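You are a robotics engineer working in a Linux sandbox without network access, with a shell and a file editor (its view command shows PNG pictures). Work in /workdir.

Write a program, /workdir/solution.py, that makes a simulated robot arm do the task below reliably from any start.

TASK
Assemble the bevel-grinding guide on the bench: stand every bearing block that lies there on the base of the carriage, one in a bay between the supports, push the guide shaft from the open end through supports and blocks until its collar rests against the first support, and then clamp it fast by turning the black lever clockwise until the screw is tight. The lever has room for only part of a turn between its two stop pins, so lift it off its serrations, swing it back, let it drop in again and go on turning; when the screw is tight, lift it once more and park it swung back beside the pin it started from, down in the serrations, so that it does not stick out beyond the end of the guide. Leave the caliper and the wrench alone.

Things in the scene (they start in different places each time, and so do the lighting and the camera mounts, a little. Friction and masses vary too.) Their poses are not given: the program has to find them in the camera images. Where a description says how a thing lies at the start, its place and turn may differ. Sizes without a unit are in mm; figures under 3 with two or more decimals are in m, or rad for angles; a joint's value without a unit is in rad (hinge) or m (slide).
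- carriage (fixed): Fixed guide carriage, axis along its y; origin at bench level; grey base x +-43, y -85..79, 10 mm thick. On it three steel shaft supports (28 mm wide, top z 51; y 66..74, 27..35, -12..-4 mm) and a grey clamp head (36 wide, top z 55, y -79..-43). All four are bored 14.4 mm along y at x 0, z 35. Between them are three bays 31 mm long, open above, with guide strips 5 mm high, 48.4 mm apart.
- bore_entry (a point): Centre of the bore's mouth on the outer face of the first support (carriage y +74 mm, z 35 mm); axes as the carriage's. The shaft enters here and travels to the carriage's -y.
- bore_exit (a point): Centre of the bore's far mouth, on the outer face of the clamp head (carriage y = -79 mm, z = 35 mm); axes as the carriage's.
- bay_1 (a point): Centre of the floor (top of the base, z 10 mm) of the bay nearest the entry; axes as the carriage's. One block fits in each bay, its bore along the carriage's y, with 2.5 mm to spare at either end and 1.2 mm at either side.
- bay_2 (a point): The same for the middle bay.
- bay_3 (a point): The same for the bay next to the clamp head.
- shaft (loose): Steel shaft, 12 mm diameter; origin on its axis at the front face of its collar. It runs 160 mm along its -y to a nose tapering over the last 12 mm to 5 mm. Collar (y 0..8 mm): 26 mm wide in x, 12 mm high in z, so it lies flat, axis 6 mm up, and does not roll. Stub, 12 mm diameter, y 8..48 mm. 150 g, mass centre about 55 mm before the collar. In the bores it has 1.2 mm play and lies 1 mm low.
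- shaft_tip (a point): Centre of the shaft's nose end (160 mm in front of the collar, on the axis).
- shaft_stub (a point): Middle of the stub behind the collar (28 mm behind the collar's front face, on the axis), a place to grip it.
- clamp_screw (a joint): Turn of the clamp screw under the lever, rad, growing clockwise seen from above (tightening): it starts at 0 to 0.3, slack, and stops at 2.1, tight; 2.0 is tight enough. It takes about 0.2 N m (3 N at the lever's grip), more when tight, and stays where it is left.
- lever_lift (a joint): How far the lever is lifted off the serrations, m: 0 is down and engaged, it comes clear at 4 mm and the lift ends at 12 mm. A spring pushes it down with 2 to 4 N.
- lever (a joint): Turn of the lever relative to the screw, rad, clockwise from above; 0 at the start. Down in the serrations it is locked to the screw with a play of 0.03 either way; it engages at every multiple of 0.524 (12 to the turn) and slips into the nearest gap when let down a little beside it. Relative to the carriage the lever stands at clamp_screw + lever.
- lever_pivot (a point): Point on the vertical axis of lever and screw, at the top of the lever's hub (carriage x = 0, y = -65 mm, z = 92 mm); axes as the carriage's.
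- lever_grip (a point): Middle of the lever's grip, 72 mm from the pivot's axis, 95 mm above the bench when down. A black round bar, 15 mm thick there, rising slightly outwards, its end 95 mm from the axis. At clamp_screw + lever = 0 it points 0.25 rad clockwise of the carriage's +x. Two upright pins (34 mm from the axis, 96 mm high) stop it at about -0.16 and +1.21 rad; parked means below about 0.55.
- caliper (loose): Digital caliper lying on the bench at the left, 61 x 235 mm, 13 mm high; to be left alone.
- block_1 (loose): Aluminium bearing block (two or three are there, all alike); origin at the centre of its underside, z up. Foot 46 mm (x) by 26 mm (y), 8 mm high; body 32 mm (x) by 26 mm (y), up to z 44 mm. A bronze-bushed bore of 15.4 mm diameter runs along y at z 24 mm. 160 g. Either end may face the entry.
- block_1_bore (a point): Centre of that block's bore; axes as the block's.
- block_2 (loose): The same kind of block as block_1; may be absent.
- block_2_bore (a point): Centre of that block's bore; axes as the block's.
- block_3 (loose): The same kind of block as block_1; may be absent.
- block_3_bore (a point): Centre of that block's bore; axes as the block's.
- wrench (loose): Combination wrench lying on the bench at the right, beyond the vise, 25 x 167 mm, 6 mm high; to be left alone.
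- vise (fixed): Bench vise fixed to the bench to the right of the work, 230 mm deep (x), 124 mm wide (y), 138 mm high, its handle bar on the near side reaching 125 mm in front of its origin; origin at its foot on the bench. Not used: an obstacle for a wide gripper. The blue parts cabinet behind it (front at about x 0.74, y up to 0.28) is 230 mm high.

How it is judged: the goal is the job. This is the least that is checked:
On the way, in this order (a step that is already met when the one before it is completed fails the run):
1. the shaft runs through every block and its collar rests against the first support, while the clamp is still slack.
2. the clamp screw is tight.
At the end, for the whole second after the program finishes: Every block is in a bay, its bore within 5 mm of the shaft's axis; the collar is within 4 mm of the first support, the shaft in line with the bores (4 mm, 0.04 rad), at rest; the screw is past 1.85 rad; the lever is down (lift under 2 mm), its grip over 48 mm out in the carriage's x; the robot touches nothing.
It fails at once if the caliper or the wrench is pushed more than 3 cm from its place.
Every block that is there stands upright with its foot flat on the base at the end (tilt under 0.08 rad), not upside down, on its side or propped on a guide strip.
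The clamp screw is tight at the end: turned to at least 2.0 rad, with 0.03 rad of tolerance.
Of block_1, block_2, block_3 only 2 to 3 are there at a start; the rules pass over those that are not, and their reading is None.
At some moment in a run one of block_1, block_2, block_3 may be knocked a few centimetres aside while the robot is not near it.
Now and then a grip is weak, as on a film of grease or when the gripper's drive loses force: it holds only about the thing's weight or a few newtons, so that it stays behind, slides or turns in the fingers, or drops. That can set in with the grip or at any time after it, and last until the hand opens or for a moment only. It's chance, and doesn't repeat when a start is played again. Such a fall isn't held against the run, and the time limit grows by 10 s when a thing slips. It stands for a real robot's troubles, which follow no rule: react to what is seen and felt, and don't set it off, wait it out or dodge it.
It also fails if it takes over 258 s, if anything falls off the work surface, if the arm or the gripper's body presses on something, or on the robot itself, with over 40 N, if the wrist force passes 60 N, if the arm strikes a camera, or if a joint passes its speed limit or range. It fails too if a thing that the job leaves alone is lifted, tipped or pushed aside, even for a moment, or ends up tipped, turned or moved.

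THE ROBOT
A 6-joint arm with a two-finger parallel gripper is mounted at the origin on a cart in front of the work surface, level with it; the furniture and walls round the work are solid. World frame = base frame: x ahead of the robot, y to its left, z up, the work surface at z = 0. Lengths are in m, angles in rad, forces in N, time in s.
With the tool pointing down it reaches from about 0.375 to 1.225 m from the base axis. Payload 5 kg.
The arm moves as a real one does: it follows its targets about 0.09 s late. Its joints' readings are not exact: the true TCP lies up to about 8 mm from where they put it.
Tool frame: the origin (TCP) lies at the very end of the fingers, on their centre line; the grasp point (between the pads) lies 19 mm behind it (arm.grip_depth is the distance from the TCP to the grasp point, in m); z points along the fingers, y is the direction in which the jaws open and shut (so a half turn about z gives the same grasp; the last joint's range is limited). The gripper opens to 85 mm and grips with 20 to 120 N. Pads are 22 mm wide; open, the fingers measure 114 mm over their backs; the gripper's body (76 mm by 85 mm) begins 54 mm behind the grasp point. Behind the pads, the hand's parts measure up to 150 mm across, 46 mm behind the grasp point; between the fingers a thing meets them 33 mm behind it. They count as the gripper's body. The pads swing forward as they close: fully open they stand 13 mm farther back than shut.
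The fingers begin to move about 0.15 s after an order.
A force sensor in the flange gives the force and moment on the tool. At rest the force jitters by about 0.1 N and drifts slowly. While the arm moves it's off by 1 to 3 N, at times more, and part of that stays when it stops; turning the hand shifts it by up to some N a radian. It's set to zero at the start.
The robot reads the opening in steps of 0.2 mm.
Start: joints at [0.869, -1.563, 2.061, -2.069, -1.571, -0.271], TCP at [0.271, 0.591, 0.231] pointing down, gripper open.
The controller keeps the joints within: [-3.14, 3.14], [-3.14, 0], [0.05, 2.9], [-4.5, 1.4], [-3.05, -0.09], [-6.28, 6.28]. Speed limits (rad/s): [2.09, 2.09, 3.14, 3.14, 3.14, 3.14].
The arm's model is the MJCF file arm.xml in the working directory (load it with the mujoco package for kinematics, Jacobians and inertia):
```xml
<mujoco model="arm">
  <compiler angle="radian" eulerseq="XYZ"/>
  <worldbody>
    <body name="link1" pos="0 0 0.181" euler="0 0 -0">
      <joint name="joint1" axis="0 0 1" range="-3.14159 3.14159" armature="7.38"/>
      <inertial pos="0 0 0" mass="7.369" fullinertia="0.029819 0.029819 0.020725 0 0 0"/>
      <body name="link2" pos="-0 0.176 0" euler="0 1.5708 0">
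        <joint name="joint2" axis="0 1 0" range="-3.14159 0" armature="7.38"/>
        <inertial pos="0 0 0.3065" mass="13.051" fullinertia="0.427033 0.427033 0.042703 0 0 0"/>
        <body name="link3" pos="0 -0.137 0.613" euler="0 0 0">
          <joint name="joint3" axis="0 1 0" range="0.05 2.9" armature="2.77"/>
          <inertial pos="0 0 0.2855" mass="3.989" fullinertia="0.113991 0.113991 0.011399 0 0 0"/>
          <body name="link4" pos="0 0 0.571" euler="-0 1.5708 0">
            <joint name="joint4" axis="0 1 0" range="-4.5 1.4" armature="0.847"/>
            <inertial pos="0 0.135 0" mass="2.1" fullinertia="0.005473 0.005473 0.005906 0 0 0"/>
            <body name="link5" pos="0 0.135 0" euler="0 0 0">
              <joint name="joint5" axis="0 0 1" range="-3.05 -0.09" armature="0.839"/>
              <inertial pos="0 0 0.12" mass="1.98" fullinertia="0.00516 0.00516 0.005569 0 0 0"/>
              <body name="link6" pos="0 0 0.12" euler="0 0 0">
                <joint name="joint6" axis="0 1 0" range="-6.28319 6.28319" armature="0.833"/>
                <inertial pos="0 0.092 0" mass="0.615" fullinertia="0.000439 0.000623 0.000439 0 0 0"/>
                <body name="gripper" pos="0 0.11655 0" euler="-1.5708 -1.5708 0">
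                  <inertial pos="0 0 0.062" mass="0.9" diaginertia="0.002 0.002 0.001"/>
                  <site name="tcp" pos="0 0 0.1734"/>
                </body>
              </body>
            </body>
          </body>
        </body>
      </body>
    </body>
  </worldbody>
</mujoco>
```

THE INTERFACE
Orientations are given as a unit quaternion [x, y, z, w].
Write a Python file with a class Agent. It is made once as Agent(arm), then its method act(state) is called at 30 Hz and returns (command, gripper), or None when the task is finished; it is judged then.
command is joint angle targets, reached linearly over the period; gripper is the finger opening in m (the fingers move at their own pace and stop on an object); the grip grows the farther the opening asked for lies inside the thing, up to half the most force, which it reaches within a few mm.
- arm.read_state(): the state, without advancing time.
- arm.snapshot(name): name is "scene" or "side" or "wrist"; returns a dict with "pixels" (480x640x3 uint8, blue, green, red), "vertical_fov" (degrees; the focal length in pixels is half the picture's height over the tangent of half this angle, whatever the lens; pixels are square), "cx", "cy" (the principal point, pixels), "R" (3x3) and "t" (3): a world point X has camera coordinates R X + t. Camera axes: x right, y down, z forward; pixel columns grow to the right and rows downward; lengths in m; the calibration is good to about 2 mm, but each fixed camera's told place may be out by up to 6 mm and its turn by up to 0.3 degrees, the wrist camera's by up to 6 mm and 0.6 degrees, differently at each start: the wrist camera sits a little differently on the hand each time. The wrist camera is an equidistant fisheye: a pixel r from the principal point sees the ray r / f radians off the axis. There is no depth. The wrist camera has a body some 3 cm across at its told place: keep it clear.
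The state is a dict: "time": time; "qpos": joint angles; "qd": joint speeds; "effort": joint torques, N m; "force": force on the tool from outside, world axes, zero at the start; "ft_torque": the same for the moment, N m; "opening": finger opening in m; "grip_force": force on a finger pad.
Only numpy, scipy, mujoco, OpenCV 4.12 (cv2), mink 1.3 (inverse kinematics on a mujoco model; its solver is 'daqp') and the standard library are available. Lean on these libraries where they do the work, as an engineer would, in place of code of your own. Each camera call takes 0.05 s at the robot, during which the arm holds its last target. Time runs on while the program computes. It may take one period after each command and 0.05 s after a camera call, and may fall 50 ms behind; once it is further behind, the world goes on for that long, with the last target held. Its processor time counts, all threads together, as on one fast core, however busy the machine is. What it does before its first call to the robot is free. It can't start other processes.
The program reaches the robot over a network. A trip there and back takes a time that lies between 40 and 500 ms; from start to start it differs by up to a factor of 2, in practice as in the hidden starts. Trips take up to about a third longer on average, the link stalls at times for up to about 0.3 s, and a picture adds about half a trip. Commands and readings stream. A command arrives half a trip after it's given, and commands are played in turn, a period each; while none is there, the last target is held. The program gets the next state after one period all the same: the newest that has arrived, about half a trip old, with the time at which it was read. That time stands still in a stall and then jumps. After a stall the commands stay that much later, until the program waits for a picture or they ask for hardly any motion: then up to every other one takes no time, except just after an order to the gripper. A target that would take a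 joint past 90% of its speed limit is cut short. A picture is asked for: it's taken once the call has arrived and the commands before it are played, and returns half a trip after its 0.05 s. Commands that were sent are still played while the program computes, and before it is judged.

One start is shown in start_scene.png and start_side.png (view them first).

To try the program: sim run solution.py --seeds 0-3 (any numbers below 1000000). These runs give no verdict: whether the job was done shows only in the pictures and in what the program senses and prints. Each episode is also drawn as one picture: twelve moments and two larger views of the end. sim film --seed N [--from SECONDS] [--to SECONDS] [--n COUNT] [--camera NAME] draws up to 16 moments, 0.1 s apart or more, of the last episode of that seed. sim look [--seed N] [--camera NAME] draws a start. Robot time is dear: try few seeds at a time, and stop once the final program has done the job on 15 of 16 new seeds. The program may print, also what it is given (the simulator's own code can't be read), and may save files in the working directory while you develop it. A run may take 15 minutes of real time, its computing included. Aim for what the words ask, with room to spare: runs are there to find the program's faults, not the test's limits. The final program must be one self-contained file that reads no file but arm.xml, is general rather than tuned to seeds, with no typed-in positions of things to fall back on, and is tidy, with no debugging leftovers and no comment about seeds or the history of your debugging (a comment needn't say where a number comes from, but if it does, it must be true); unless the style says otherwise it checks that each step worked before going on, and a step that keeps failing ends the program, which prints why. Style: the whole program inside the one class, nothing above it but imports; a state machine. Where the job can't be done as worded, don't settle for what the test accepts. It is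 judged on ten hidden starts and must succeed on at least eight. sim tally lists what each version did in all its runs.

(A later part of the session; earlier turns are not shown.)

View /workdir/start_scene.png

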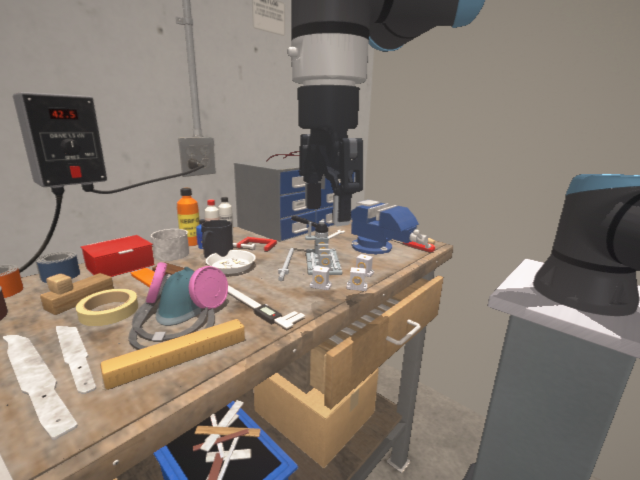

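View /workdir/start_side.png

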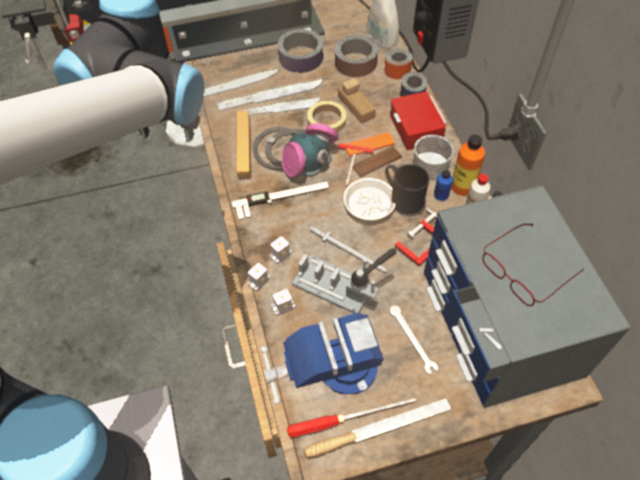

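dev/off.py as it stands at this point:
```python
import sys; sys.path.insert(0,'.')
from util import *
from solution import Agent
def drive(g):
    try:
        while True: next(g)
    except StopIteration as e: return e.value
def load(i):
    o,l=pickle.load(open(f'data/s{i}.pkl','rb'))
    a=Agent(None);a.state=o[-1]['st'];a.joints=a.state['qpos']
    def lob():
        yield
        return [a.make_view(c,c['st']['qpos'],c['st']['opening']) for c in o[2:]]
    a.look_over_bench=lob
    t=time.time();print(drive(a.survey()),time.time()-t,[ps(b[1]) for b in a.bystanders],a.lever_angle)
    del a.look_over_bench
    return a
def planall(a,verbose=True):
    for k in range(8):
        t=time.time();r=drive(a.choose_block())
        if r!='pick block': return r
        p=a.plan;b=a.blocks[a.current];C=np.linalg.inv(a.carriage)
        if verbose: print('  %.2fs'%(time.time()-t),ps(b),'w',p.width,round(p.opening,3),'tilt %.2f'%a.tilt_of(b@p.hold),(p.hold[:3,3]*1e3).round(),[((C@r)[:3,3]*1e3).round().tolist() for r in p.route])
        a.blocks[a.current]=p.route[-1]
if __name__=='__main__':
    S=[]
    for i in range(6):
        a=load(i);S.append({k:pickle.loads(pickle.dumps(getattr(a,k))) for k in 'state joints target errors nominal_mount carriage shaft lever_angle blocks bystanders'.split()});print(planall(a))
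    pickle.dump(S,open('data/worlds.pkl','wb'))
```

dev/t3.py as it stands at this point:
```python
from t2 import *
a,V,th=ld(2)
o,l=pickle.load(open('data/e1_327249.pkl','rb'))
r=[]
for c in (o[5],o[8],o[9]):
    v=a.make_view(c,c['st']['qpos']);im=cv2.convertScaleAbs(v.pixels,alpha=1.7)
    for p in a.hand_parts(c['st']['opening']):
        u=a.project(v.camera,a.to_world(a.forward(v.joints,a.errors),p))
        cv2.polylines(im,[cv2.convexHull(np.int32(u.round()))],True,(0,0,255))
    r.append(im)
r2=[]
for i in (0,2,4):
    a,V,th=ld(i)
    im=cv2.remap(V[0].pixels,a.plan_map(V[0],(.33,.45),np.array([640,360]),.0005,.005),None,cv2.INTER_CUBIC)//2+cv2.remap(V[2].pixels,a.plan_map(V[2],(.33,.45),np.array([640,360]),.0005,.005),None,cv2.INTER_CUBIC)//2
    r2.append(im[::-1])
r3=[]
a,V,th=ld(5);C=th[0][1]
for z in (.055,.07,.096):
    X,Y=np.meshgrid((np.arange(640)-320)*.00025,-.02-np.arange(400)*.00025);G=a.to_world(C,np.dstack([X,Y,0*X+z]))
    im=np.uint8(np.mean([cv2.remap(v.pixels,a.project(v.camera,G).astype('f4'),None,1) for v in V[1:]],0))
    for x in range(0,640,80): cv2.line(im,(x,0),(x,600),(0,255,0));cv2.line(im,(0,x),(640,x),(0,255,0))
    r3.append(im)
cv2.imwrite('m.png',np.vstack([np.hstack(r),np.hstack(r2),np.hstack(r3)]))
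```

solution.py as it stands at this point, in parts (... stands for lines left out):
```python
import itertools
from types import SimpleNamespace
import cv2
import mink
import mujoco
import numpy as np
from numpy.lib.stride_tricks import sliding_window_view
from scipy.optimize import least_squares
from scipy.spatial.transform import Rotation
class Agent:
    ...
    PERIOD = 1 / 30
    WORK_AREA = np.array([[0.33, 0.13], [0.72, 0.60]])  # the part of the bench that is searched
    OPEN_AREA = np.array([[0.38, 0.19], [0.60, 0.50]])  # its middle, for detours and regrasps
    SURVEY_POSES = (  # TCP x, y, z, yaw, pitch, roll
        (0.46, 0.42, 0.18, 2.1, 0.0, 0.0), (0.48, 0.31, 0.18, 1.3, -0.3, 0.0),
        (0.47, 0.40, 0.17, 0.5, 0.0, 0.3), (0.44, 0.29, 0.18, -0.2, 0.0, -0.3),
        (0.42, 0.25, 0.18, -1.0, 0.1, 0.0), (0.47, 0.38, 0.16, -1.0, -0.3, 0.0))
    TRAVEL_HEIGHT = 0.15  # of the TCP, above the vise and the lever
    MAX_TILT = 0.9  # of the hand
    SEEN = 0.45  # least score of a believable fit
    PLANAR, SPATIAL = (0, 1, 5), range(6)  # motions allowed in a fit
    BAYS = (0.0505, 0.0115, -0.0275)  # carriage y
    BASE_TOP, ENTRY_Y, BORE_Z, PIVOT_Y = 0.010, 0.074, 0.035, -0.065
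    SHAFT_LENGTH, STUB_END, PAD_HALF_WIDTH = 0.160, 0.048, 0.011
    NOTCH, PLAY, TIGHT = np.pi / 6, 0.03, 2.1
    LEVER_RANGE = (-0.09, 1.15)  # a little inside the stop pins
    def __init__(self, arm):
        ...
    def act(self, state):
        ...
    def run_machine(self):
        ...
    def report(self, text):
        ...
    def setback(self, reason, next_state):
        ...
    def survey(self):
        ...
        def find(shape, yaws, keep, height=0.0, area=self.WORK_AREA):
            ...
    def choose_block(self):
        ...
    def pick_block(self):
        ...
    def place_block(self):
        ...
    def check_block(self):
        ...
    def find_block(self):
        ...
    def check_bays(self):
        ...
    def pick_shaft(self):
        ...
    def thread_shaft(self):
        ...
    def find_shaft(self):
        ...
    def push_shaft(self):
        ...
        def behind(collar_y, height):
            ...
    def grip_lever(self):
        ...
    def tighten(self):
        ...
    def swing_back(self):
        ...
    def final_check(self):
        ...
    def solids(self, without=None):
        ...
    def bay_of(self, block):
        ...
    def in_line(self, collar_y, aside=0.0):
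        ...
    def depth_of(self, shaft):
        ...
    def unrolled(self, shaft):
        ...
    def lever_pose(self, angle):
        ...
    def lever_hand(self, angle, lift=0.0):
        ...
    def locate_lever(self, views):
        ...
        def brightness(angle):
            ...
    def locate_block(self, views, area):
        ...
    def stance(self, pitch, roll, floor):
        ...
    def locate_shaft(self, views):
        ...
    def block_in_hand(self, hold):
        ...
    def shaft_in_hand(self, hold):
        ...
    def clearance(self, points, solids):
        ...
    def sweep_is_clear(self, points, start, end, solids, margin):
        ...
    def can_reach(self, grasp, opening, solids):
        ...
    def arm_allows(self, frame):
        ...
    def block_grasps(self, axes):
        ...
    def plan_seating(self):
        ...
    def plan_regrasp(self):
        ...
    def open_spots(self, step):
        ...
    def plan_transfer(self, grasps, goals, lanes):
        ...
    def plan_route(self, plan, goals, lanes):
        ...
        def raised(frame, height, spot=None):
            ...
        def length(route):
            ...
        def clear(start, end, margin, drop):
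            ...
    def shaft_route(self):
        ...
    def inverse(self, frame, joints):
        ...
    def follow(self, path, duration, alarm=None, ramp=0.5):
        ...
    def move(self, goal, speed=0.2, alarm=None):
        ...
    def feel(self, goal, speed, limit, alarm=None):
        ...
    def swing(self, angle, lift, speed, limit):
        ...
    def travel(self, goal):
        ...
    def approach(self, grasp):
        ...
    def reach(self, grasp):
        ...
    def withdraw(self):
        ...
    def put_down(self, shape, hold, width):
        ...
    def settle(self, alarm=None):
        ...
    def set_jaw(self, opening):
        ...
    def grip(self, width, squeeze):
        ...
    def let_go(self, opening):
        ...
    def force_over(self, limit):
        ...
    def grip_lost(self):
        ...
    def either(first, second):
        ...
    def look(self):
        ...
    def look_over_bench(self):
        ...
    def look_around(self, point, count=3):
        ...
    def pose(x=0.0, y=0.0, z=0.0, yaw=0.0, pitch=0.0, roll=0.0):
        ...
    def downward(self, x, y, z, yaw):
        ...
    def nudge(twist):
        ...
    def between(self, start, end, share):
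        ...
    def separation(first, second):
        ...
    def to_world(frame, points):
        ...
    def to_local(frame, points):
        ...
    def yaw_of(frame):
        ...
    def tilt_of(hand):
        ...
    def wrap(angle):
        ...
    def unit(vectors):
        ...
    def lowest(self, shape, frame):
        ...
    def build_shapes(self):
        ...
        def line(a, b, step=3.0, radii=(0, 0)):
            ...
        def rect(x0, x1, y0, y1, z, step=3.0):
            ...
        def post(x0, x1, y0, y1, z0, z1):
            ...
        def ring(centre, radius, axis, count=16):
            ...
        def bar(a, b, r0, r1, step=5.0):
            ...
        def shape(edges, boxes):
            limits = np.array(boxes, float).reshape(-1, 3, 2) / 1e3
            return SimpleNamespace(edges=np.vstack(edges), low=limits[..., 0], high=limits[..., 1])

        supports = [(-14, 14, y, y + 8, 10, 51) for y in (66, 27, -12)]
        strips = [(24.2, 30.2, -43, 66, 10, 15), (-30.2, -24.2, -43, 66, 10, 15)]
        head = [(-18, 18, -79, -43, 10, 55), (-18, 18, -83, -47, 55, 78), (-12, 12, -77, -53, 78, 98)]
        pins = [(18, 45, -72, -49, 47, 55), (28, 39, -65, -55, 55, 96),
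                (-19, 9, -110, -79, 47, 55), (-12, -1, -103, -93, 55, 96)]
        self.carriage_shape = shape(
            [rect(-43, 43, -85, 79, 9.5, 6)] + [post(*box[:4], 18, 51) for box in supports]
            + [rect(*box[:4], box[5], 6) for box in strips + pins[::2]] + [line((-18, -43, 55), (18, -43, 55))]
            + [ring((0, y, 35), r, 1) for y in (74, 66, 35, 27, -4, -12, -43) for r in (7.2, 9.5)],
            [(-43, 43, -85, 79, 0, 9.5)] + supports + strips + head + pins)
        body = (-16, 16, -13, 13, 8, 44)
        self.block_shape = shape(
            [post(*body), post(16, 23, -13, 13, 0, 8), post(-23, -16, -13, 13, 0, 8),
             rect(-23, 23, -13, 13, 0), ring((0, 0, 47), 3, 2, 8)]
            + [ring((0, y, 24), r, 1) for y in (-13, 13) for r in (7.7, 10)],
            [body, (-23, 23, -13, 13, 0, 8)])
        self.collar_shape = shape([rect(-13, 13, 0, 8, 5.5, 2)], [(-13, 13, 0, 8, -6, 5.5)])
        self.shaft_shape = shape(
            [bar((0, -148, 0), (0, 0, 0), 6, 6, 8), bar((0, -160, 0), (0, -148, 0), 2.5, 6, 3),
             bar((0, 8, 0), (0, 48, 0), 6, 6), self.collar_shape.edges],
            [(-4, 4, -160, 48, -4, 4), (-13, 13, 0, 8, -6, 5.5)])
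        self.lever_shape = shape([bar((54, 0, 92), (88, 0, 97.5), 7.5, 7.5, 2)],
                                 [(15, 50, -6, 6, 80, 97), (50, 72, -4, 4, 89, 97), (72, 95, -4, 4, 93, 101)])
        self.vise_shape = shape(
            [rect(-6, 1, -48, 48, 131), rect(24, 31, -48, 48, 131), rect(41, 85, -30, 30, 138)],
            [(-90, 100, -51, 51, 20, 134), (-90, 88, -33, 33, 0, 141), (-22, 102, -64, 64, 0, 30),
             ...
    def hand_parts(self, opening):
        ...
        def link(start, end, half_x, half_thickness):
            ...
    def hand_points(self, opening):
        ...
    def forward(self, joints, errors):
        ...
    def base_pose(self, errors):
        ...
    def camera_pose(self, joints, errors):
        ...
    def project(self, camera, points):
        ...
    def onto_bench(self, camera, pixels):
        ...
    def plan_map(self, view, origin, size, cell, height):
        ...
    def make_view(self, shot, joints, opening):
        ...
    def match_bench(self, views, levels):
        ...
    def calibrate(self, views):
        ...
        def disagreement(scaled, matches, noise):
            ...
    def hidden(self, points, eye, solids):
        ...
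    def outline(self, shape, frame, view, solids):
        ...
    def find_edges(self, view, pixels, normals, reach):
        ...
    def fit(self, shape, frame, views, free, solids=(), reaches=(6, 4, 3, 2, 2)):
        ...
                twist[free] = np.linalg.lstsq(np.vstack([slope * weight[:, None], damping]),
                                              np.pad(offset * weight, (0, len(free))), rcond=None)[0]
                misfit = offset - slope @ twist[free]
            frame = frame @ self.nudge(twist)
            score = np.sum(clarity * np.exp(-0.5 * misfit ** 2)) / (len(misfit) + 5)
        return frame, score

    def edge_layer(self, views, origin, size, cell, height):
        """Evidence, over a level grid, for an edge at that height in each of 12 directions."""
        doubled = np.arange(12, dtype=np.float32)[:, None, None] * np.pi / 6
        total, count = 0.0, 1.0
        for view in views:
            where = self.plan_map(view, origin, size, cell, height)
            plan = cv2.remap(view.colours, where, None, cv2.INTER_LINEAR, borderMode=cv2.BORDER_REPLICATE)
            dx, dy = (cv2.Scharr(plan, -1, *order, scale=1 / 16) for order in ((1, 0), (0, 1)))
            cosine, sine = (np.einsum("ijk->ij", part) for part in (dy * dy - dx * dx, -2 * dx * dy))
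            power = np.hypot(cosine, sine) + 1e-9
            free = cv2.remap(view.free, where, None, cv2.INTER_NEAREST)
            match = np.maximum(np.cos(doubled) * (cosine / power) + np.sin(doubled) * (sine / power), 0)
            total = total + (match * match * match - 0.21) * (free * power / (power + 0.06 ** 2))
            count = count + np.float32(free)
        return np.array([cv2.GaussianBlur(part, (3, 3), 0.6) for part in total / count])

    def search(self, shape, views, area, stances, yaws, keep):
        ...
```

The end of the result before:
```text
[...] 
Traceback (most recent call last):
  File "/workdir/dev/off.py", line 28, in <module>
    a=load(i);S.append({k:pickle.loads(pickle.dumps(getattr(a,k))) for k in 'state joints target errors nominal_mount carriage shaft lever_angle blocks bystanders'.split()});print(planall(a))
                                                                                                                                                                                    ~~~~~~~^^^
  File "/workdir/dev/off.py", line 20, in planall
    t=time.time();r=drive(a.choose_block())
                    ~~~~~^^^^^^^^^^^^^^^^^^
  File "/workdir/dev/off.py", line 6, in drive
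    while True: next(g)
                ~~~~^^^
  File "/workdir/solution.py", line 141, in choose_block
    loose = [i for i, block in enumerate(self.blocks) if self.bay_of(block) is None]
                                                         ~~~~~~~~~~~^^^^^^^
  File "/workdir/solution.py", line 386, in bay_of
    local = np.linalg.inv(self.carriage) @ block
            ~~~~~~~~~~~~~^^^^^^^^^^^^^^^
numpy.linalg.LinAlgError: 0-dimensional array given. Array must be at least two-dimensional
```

```bash
cd /workdir; cat > dev/t3.py <<'E'
from off import *
ims=[]
for i in (0,1,5):
    o,l=pickle.load(open(f'data/s{i}.pkl','rb'));a=Agent(None)
    V=[a.make_view(c,c['st']['qpos'],c['st']['opening']) for c in o[2:]];a.calibrate(V)
    for sh,area,vs in ((a.vise_shape,a.WORK_AREA - [[0, 0.15], [0, 0.4]],(3,4)),(a.caliper_shape,a.WORK_AREA + [[0, 0.3], [0, 0.05]],(0,))):
        R=[a.fit(sh,g,V,a.PLANAR) for g in a.search(sh,V,area,[np.eye(4)],np.arange(-.6,.6,.025),2)]
        print([(ps(T),round(s,2)) for T,s in R])
        for v in vs: ims.append(draw(a,V[v],[(sh,R[0][0])],2,(R[0][0][:3,3]+[0,0,.05],(600,600))))
    print(a.fit(a.vise_shape,a.pose(.47,.09),V,a.SPATIAL))
cv2.imwrite('m.png',np.vstack([np.hstack(ims[i:i+3]) for i in (0,3,6)]))
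E
OMP_NUM_THREADS=1 python3 dev/t3.py
```

View /workdir/m.png

```text
[('[330. -20.   0.][-34.38   0.     0.  ]', 0.0), ('[348. -20.   0.][-34.38   0.     0.  ]', 0.0)]
[('[487. 559.   0.][7.03 0.   0.  ]', np.float64(0.61)), ('[471. 557.   0.][7.17 0.   0.  ]', np.float64(0.35))]
(array([[1.  , 0.  , 0.  , 0.47],
       [0.  , 1.  , 0.  , 0.09],
       [0.  , 0.  , 1.  , 0.  ],
       [0.  , 0.  , 0.  , 1.  ]]), 0.0)
[('[330. -20.   0.][-34.38   0.     0.  ]', 0.0), ('[348. -20.   0.][-34.38   0.     0.  ]', 0.0)]
[('[477.6 538.5   0. ][-6.97  0.    0.  ]', np.float64(0.6)), ('[458.9 540.2   0. ][-6.36  0.    0.  ]', np.float64(0.35))]
(array([[1.  , 0.  , 0.  , 0.47],
       [0.  , 1.  , 0.  , 0.09],
       [0.  , 0.  , 1.  , 0.  ],
       [0.  , 0.  , 0.  , 1.  ]]), 0.0)
[('[330. -20.   0.][-34.38   0.     0.  ]', 0.0), ('[348. -20.   0.][-34.38   0.     0.  ]', 0.0)]
[('[493.3 566.7   0. ][-3.34  0.    0.  ]', np.float64(0.61)), ('[476.8 567.2   0. ][-2.62  0.    0.  ]', np.float64(0.37))]
(array([[1.  , 0.  , 0.  , 0.47],
       [0.  , 1.  , 0.  , 0.09],
       [0.  , 0.  , 1.  , 0.  ],
       [0.  , 0.  , 0.  , 1.  ]]), 0.0)
```

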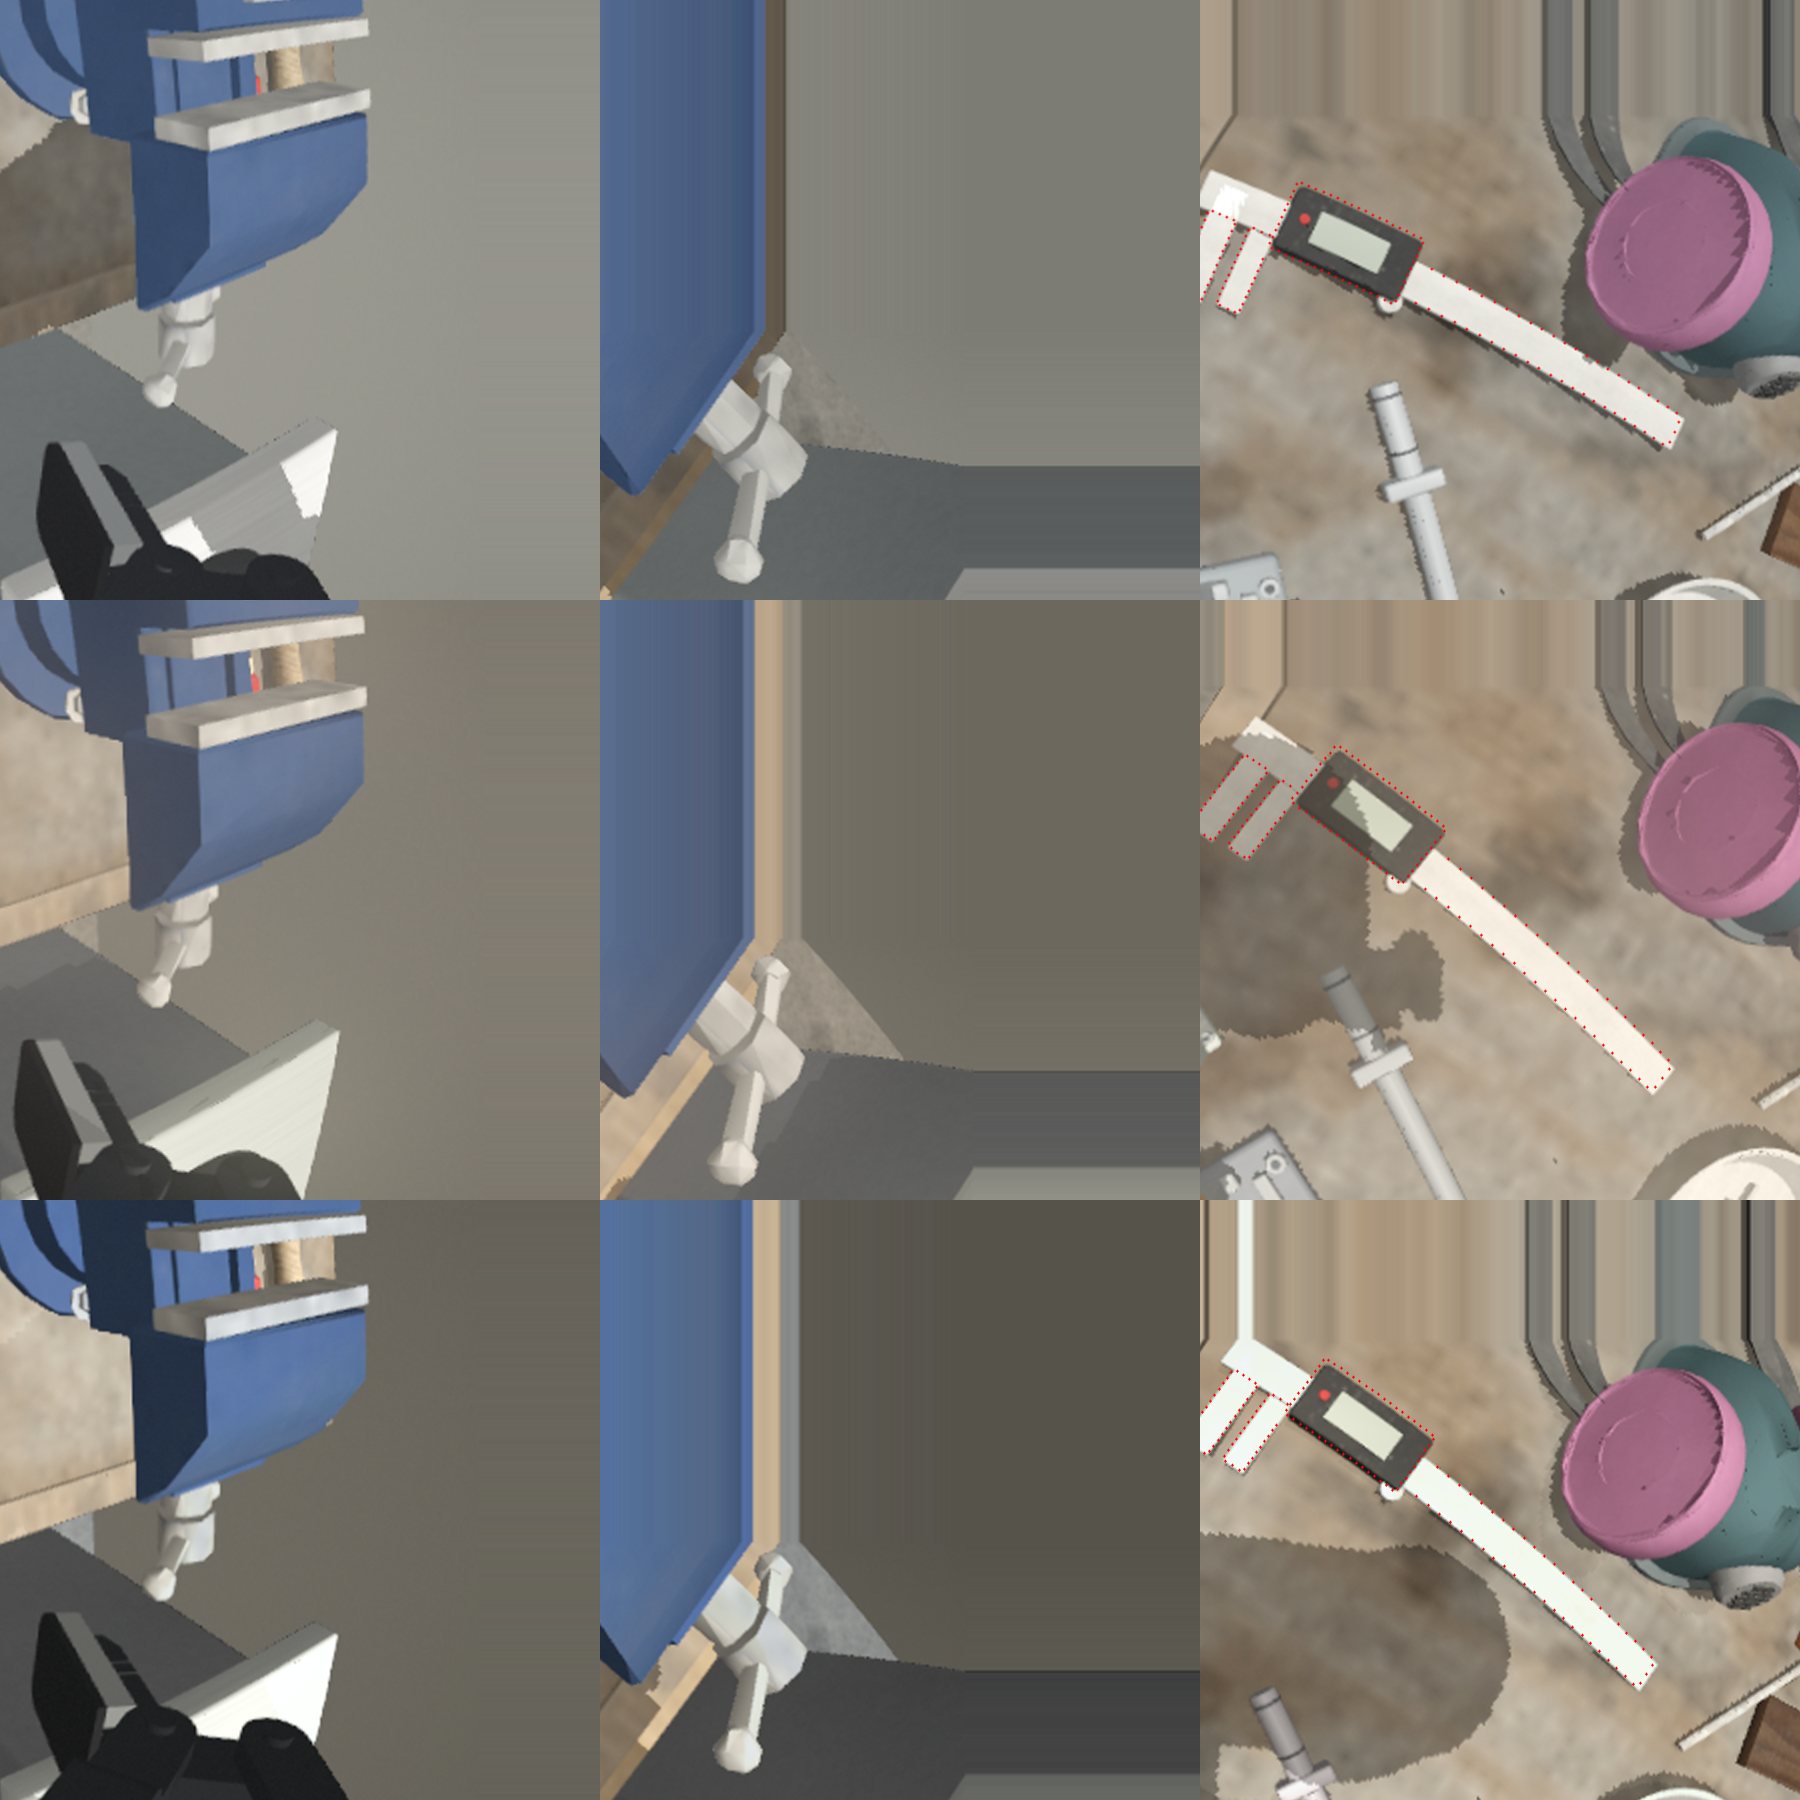

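```bash
cd /workdir; cat > dev/ed.py <<'E'
def edit(*pairs,f='/workdir/solution.py'):
    s=open(f).read()
    for a,b in zip(pairs[::2],pairs[1::2]):
        assert s.count(a)==1,(s.count(a),a)
        s=s.replace(a,b)
    open(f,'w').write(s)
def method(name,text,f='/workdir/solution.py'):
    import re
    s=open(f).read();i=s.index('    def %s('%name)
    m=re.search(r'\n    (def |@|# --)',s[i+5:]);j=i+5+m.start()+1 if m else len(s)
    open(f,'w').write(s[:i]+(text.strip('\n')+'\n\n' if text else '')+s[j:])
E
cd dev; python3 - <<'E'
from ed import *
edit("(-90, 100, -51, 51, 20, 134), (-90, 88, -33, 33, 0, 141)","(-90, 100, -51, 51, 20, 131), (40, 86, -31, 31, 0, 138)",
'''    def edge_layer(''','''    def best_fit(self, shape, guesses, views, free, solids=()):
        return max((self.fit(shape, guess, views, free, solids) for guess in guesses),
                   key=lambda item: item[1], default=(None, 0.0))

    def edge_layer(''')
E
cd ..; export OMP_NUM_THREADS=1; python3 dev/t3.py;  python3 dev/off.py
```

```text
[('[469.4  88.6   0. ][0.58 0.   0.  ]', np.float64(0.68)), ('[469.7 116.5   0. ][-1.11  0.    0.  ]', np.float64(0.41))]
[('[487. 559.   0.][7.03 0.   0.  ]', np.float64(0.61)), ('[471. 557.   0.][7.17 0.   0.  ]', np.float64(0.35))]
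(array([[ 1.  , -0.  , -0.01,  0.47],
       [ 0.  ,  1.  , -0.02,  0.09],
       [ 0.01,  0.02,  1.  ,  0.  ],
       [ 0.  ,  0.  ,  0.  ,  1.  ]]), np.float64(0.6955825746761574))
[('[469.   89.3   0. ][0.43 0.   0.  ]', np.float64(0.69)), ('[469.3 113.2   0. ][-0.85  0.    0.  ]', np.float64(0.39))]
[('[477.6 538.5   0. ][-6.97  0.    0.  ]', np.float64(0.6)), ('[458.9 540.2   0. ][-6.36  0.    0.  ]', np.float64(0.35))]
(array([[ 1.  , -0.  , -0.01,  0.47],
       [ 0.  ,  1.  , -0.01,  0.09],
       [ 0.01,  0.01,  1.  ,  0.  ],
       [ 0.  ,  0.  ,  0.  ,  1.  ]]), np.float64(0.7070028400451989))
[('[469.2  89.    0. ][0.39 0.   0.  ]', np.float64(0.7)), ('[469.8 117.1   0. ][-1.74  0.    0.  ]', np.float64(0.41))]
[('[493.3 566.7   0. ][-3.34  0.    0.  ]', np.float64(0.61)), ('[476.8 567.2   0. ][-2.62  0.    0.  ]', np.float64(0.37))]
(array([[ 1.  , -0.  , -0.01,  0.47],
       [ 0.  ,  1.  , -0.01,  0.09],
       [ 0.01,  0.01,  1.  ,  0.  ],
       [ 0.  ,  0.  ,  0.  ,  1.  ]]), np.float64(0.7181356131551037))
   9.1 s  found the carriage, the shaft and 2 blocks
choose block 5.888068437576294 ['[469.4  88.6   0. ][0.58 0.   0.  ]', '[487. 559.   0.][7.03 0.   0.  ]'] 0.1959559799468789
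  0.18s [406.8 249.6   0. ][103.47   0.     0.  ] w 0.032 0.046 tilt 0.00 [-0.  0. 21.] [[-129.0, -5.0, 27.0], [-74.0, 11.0, 27.0], [0.0, 11.0, 27.0], [0.0, 11.0, 10.0]]
  0.11s [374.9 325.    0. ][84.41  0.    0.  ] w 0.032 0.046 tilt 0.00 [-0.  0. 21.] [[-100.0, 72.0, 27.0], [-74.0, 51.0, 27.0], [0.0, 51.0, 27.0], [0.0, 51.0, 10.0]]
check bays
   8.9 s  found the carriage, the shaft and 2 blocks
choose block 5.788243293762207 ['[469.   89.3   0. ][0.43 0.   0.  ]', '[477.6 538.5   0. ][-6.97  0.    0.  ]'] 0.29468524184535183
  0.15s [418.3 205.5   0. ][22.68  0.    0.  ] w 0.032 0.046 tilt 0.00 [-0.  0. 21.] [[-158.0, 13.0, 27.0], [-74.0, 12.0, 27.0], [0.0, 11.0, 27.0], [0.0, 11.0, 10.0]]
  0.11s [397.6 420.4   0. ][63.48  0.    0.  ] w 0.032 0.046 tilt 0.00 [-0.  0. 21.] [[22.0, 133.0, 27.0], [-66.0, 106.0, 27.0], [-74.0, 51.0, 27.0], [0.0, 50.0, 27.0], [0.0, 50.0, 10.0]]
check bays
   8.9 s  found the carriage, the shaft and 3 blocks
choose block 5.664752244949341 ['[469.7  92.8   0. ][0.67 0.   0.  ]', '[479.7 572.9   0. ][1.03 0.   0.  ]'] 0.2384742255466803
  0.33s [471.2 384.1   0. ][150.93   0.     0.  ] w 0.032 0.046 tilt 0.00 [ 0. -0. 21.] [[13.0, 138.0, 27.0], [-65.0, 139.0, 27.0], [-74.0, 50.0, 27.0], [0.0, 50.0, 27.0], [0.0, 50.0, 10.0]]
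  0.17s [402.8 170.4   0. ][12.83  0.    0.  ] w 0.032 0.046 tilt 0.47 [-0. -4. 22.] [[-186.0, 35.0, 27.0], [-74.0, 12.0, 27.0], [0.0, 12.0, 27.0], [0.0, 12.0, 10.0]]
  0.10s [482.4 478.4   0. ][54.8  0.   0. ] w 0.032 0.046 tilt 0.00 [-0.  0. 21.] [[87.0, 197.0, 27.0], [74.0, -28.0, 27.0], [0.0, -28.0, 27.0], [0.0, -28.0, 10.0]]
check bays
   9.2 s  found the carriage, the shaft and 3 blocks
choose block 5.773149013519287 ['[469.7  88.5   0. ][0.57 0.   0.  ]', '[500.9 554.3   0. ][3.9 0.  0. ]'] 0.09632575714078219
  0.21s [426.6 208.6   0. ][76.58  0.    0.  ] w 0.032 0.046 tilt 0.00 [-0.  0. 21.] [[-147.0, 10.0, 27.0], [-74.0, 12.0, 27.0], [0.0, 12.0, 27.0], [0.0, 12.0, 10.0]]
  0.14s [365.7 270.2   0. ][94.66  0.    0.  ] w 0.032 0.046 tilt 0.00 [-0.  0. 21.] [[-132.0, 95.0, 27.0], [-74.0, 50.0, 27.0], [0.0, 51.0, 27.0], [0.0, 51.0, 10.0]]
  0.20s [386.1 420.4   0. ][115.17   0.     0.  ] w 0.032 0.046 tilt 0.00 [-0.  0. 21.] [[2.0, 166.0, 27.0], [-83.0, 69.0, 27.0], [-74.0, -27.0, 27.0], [0.0, -27.0, 27.0], [0.0, -27.0, 10.0]]
check bays
   8.9 s  found the carriage, the shaft and 3 blocks
choose block 5.761779308319092 ['[469.7  88.4   0. ][0.49 0.   0.  ]', '[483.9 562.1   0. ][6.44 0.   0.  ]'] 0.04234063276844804
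  0.21s [461.1 216.3   0. ][128.09   0.     0.  ] w 0.032 0.046 tilt 0.00 [ 0. -0. 21.] [[-111.0, -5.0, 27.0], [-74.0, 11.0, 27.0], [0.0, 11.0, 27.0], [0.0, 11.0, 10.0]]
  0.16s [382.9 328.2   0. ][8.69 0.   0.  ] w 0.032 0.046 tilt 0.00 [-0.  0. 21.] [[-89.0, 129.0, 27.0], [-74.0, 50.0, 27.0], [0.0, 50.0, 27.0], [0.0, 50.0, 10.0]]
  0.18s [407.  435.4   0. ][48.57  0.    0.  ] w 0.032 0.046 tilt 0.00 [-0.  0. 21.] [[4.0, 189.0, 27.0], [-89.0, 83.0, 27.0], [-74.0, -28.0, 27.0], [0.0, -28.0, 27.0], [0.0, -28.0, 10.0]]
check bays
   9.3 s  found the carriage, the shaft and 2 blocks
choose block 4.564043283462524 ['[469.2  89.    0. ][0.39 0.   0.  ]', '[493.3 566.7   0. ][-3.34  0.    0.  ]'] 0.07595144220551818
  0.13s [389.4 221.3   0. ][132.17   0.     0.  ] w 0.032 0.046 tilt 0.00 [ 0. -0. 21.] [[-138.0, 35.0, 27.0], [-74.0, 51.0, 27.0], [0.0, 51.0, 27.0], [0.0, 51.0, 10.0]]
  0.10s [372.4 388.3   0. ][71.58  0.    0.  ] w 0.032 0.046 tilt 0.00 [-0.  0. 21.] [[-22.0, 157.0, 27.0], [-88.0, 91.0, 27.0], [-74.0, 11.0, 27.0], [0.0, 11.0, 27.0], [0.0, 11.0, 10.0]]
check bays
```

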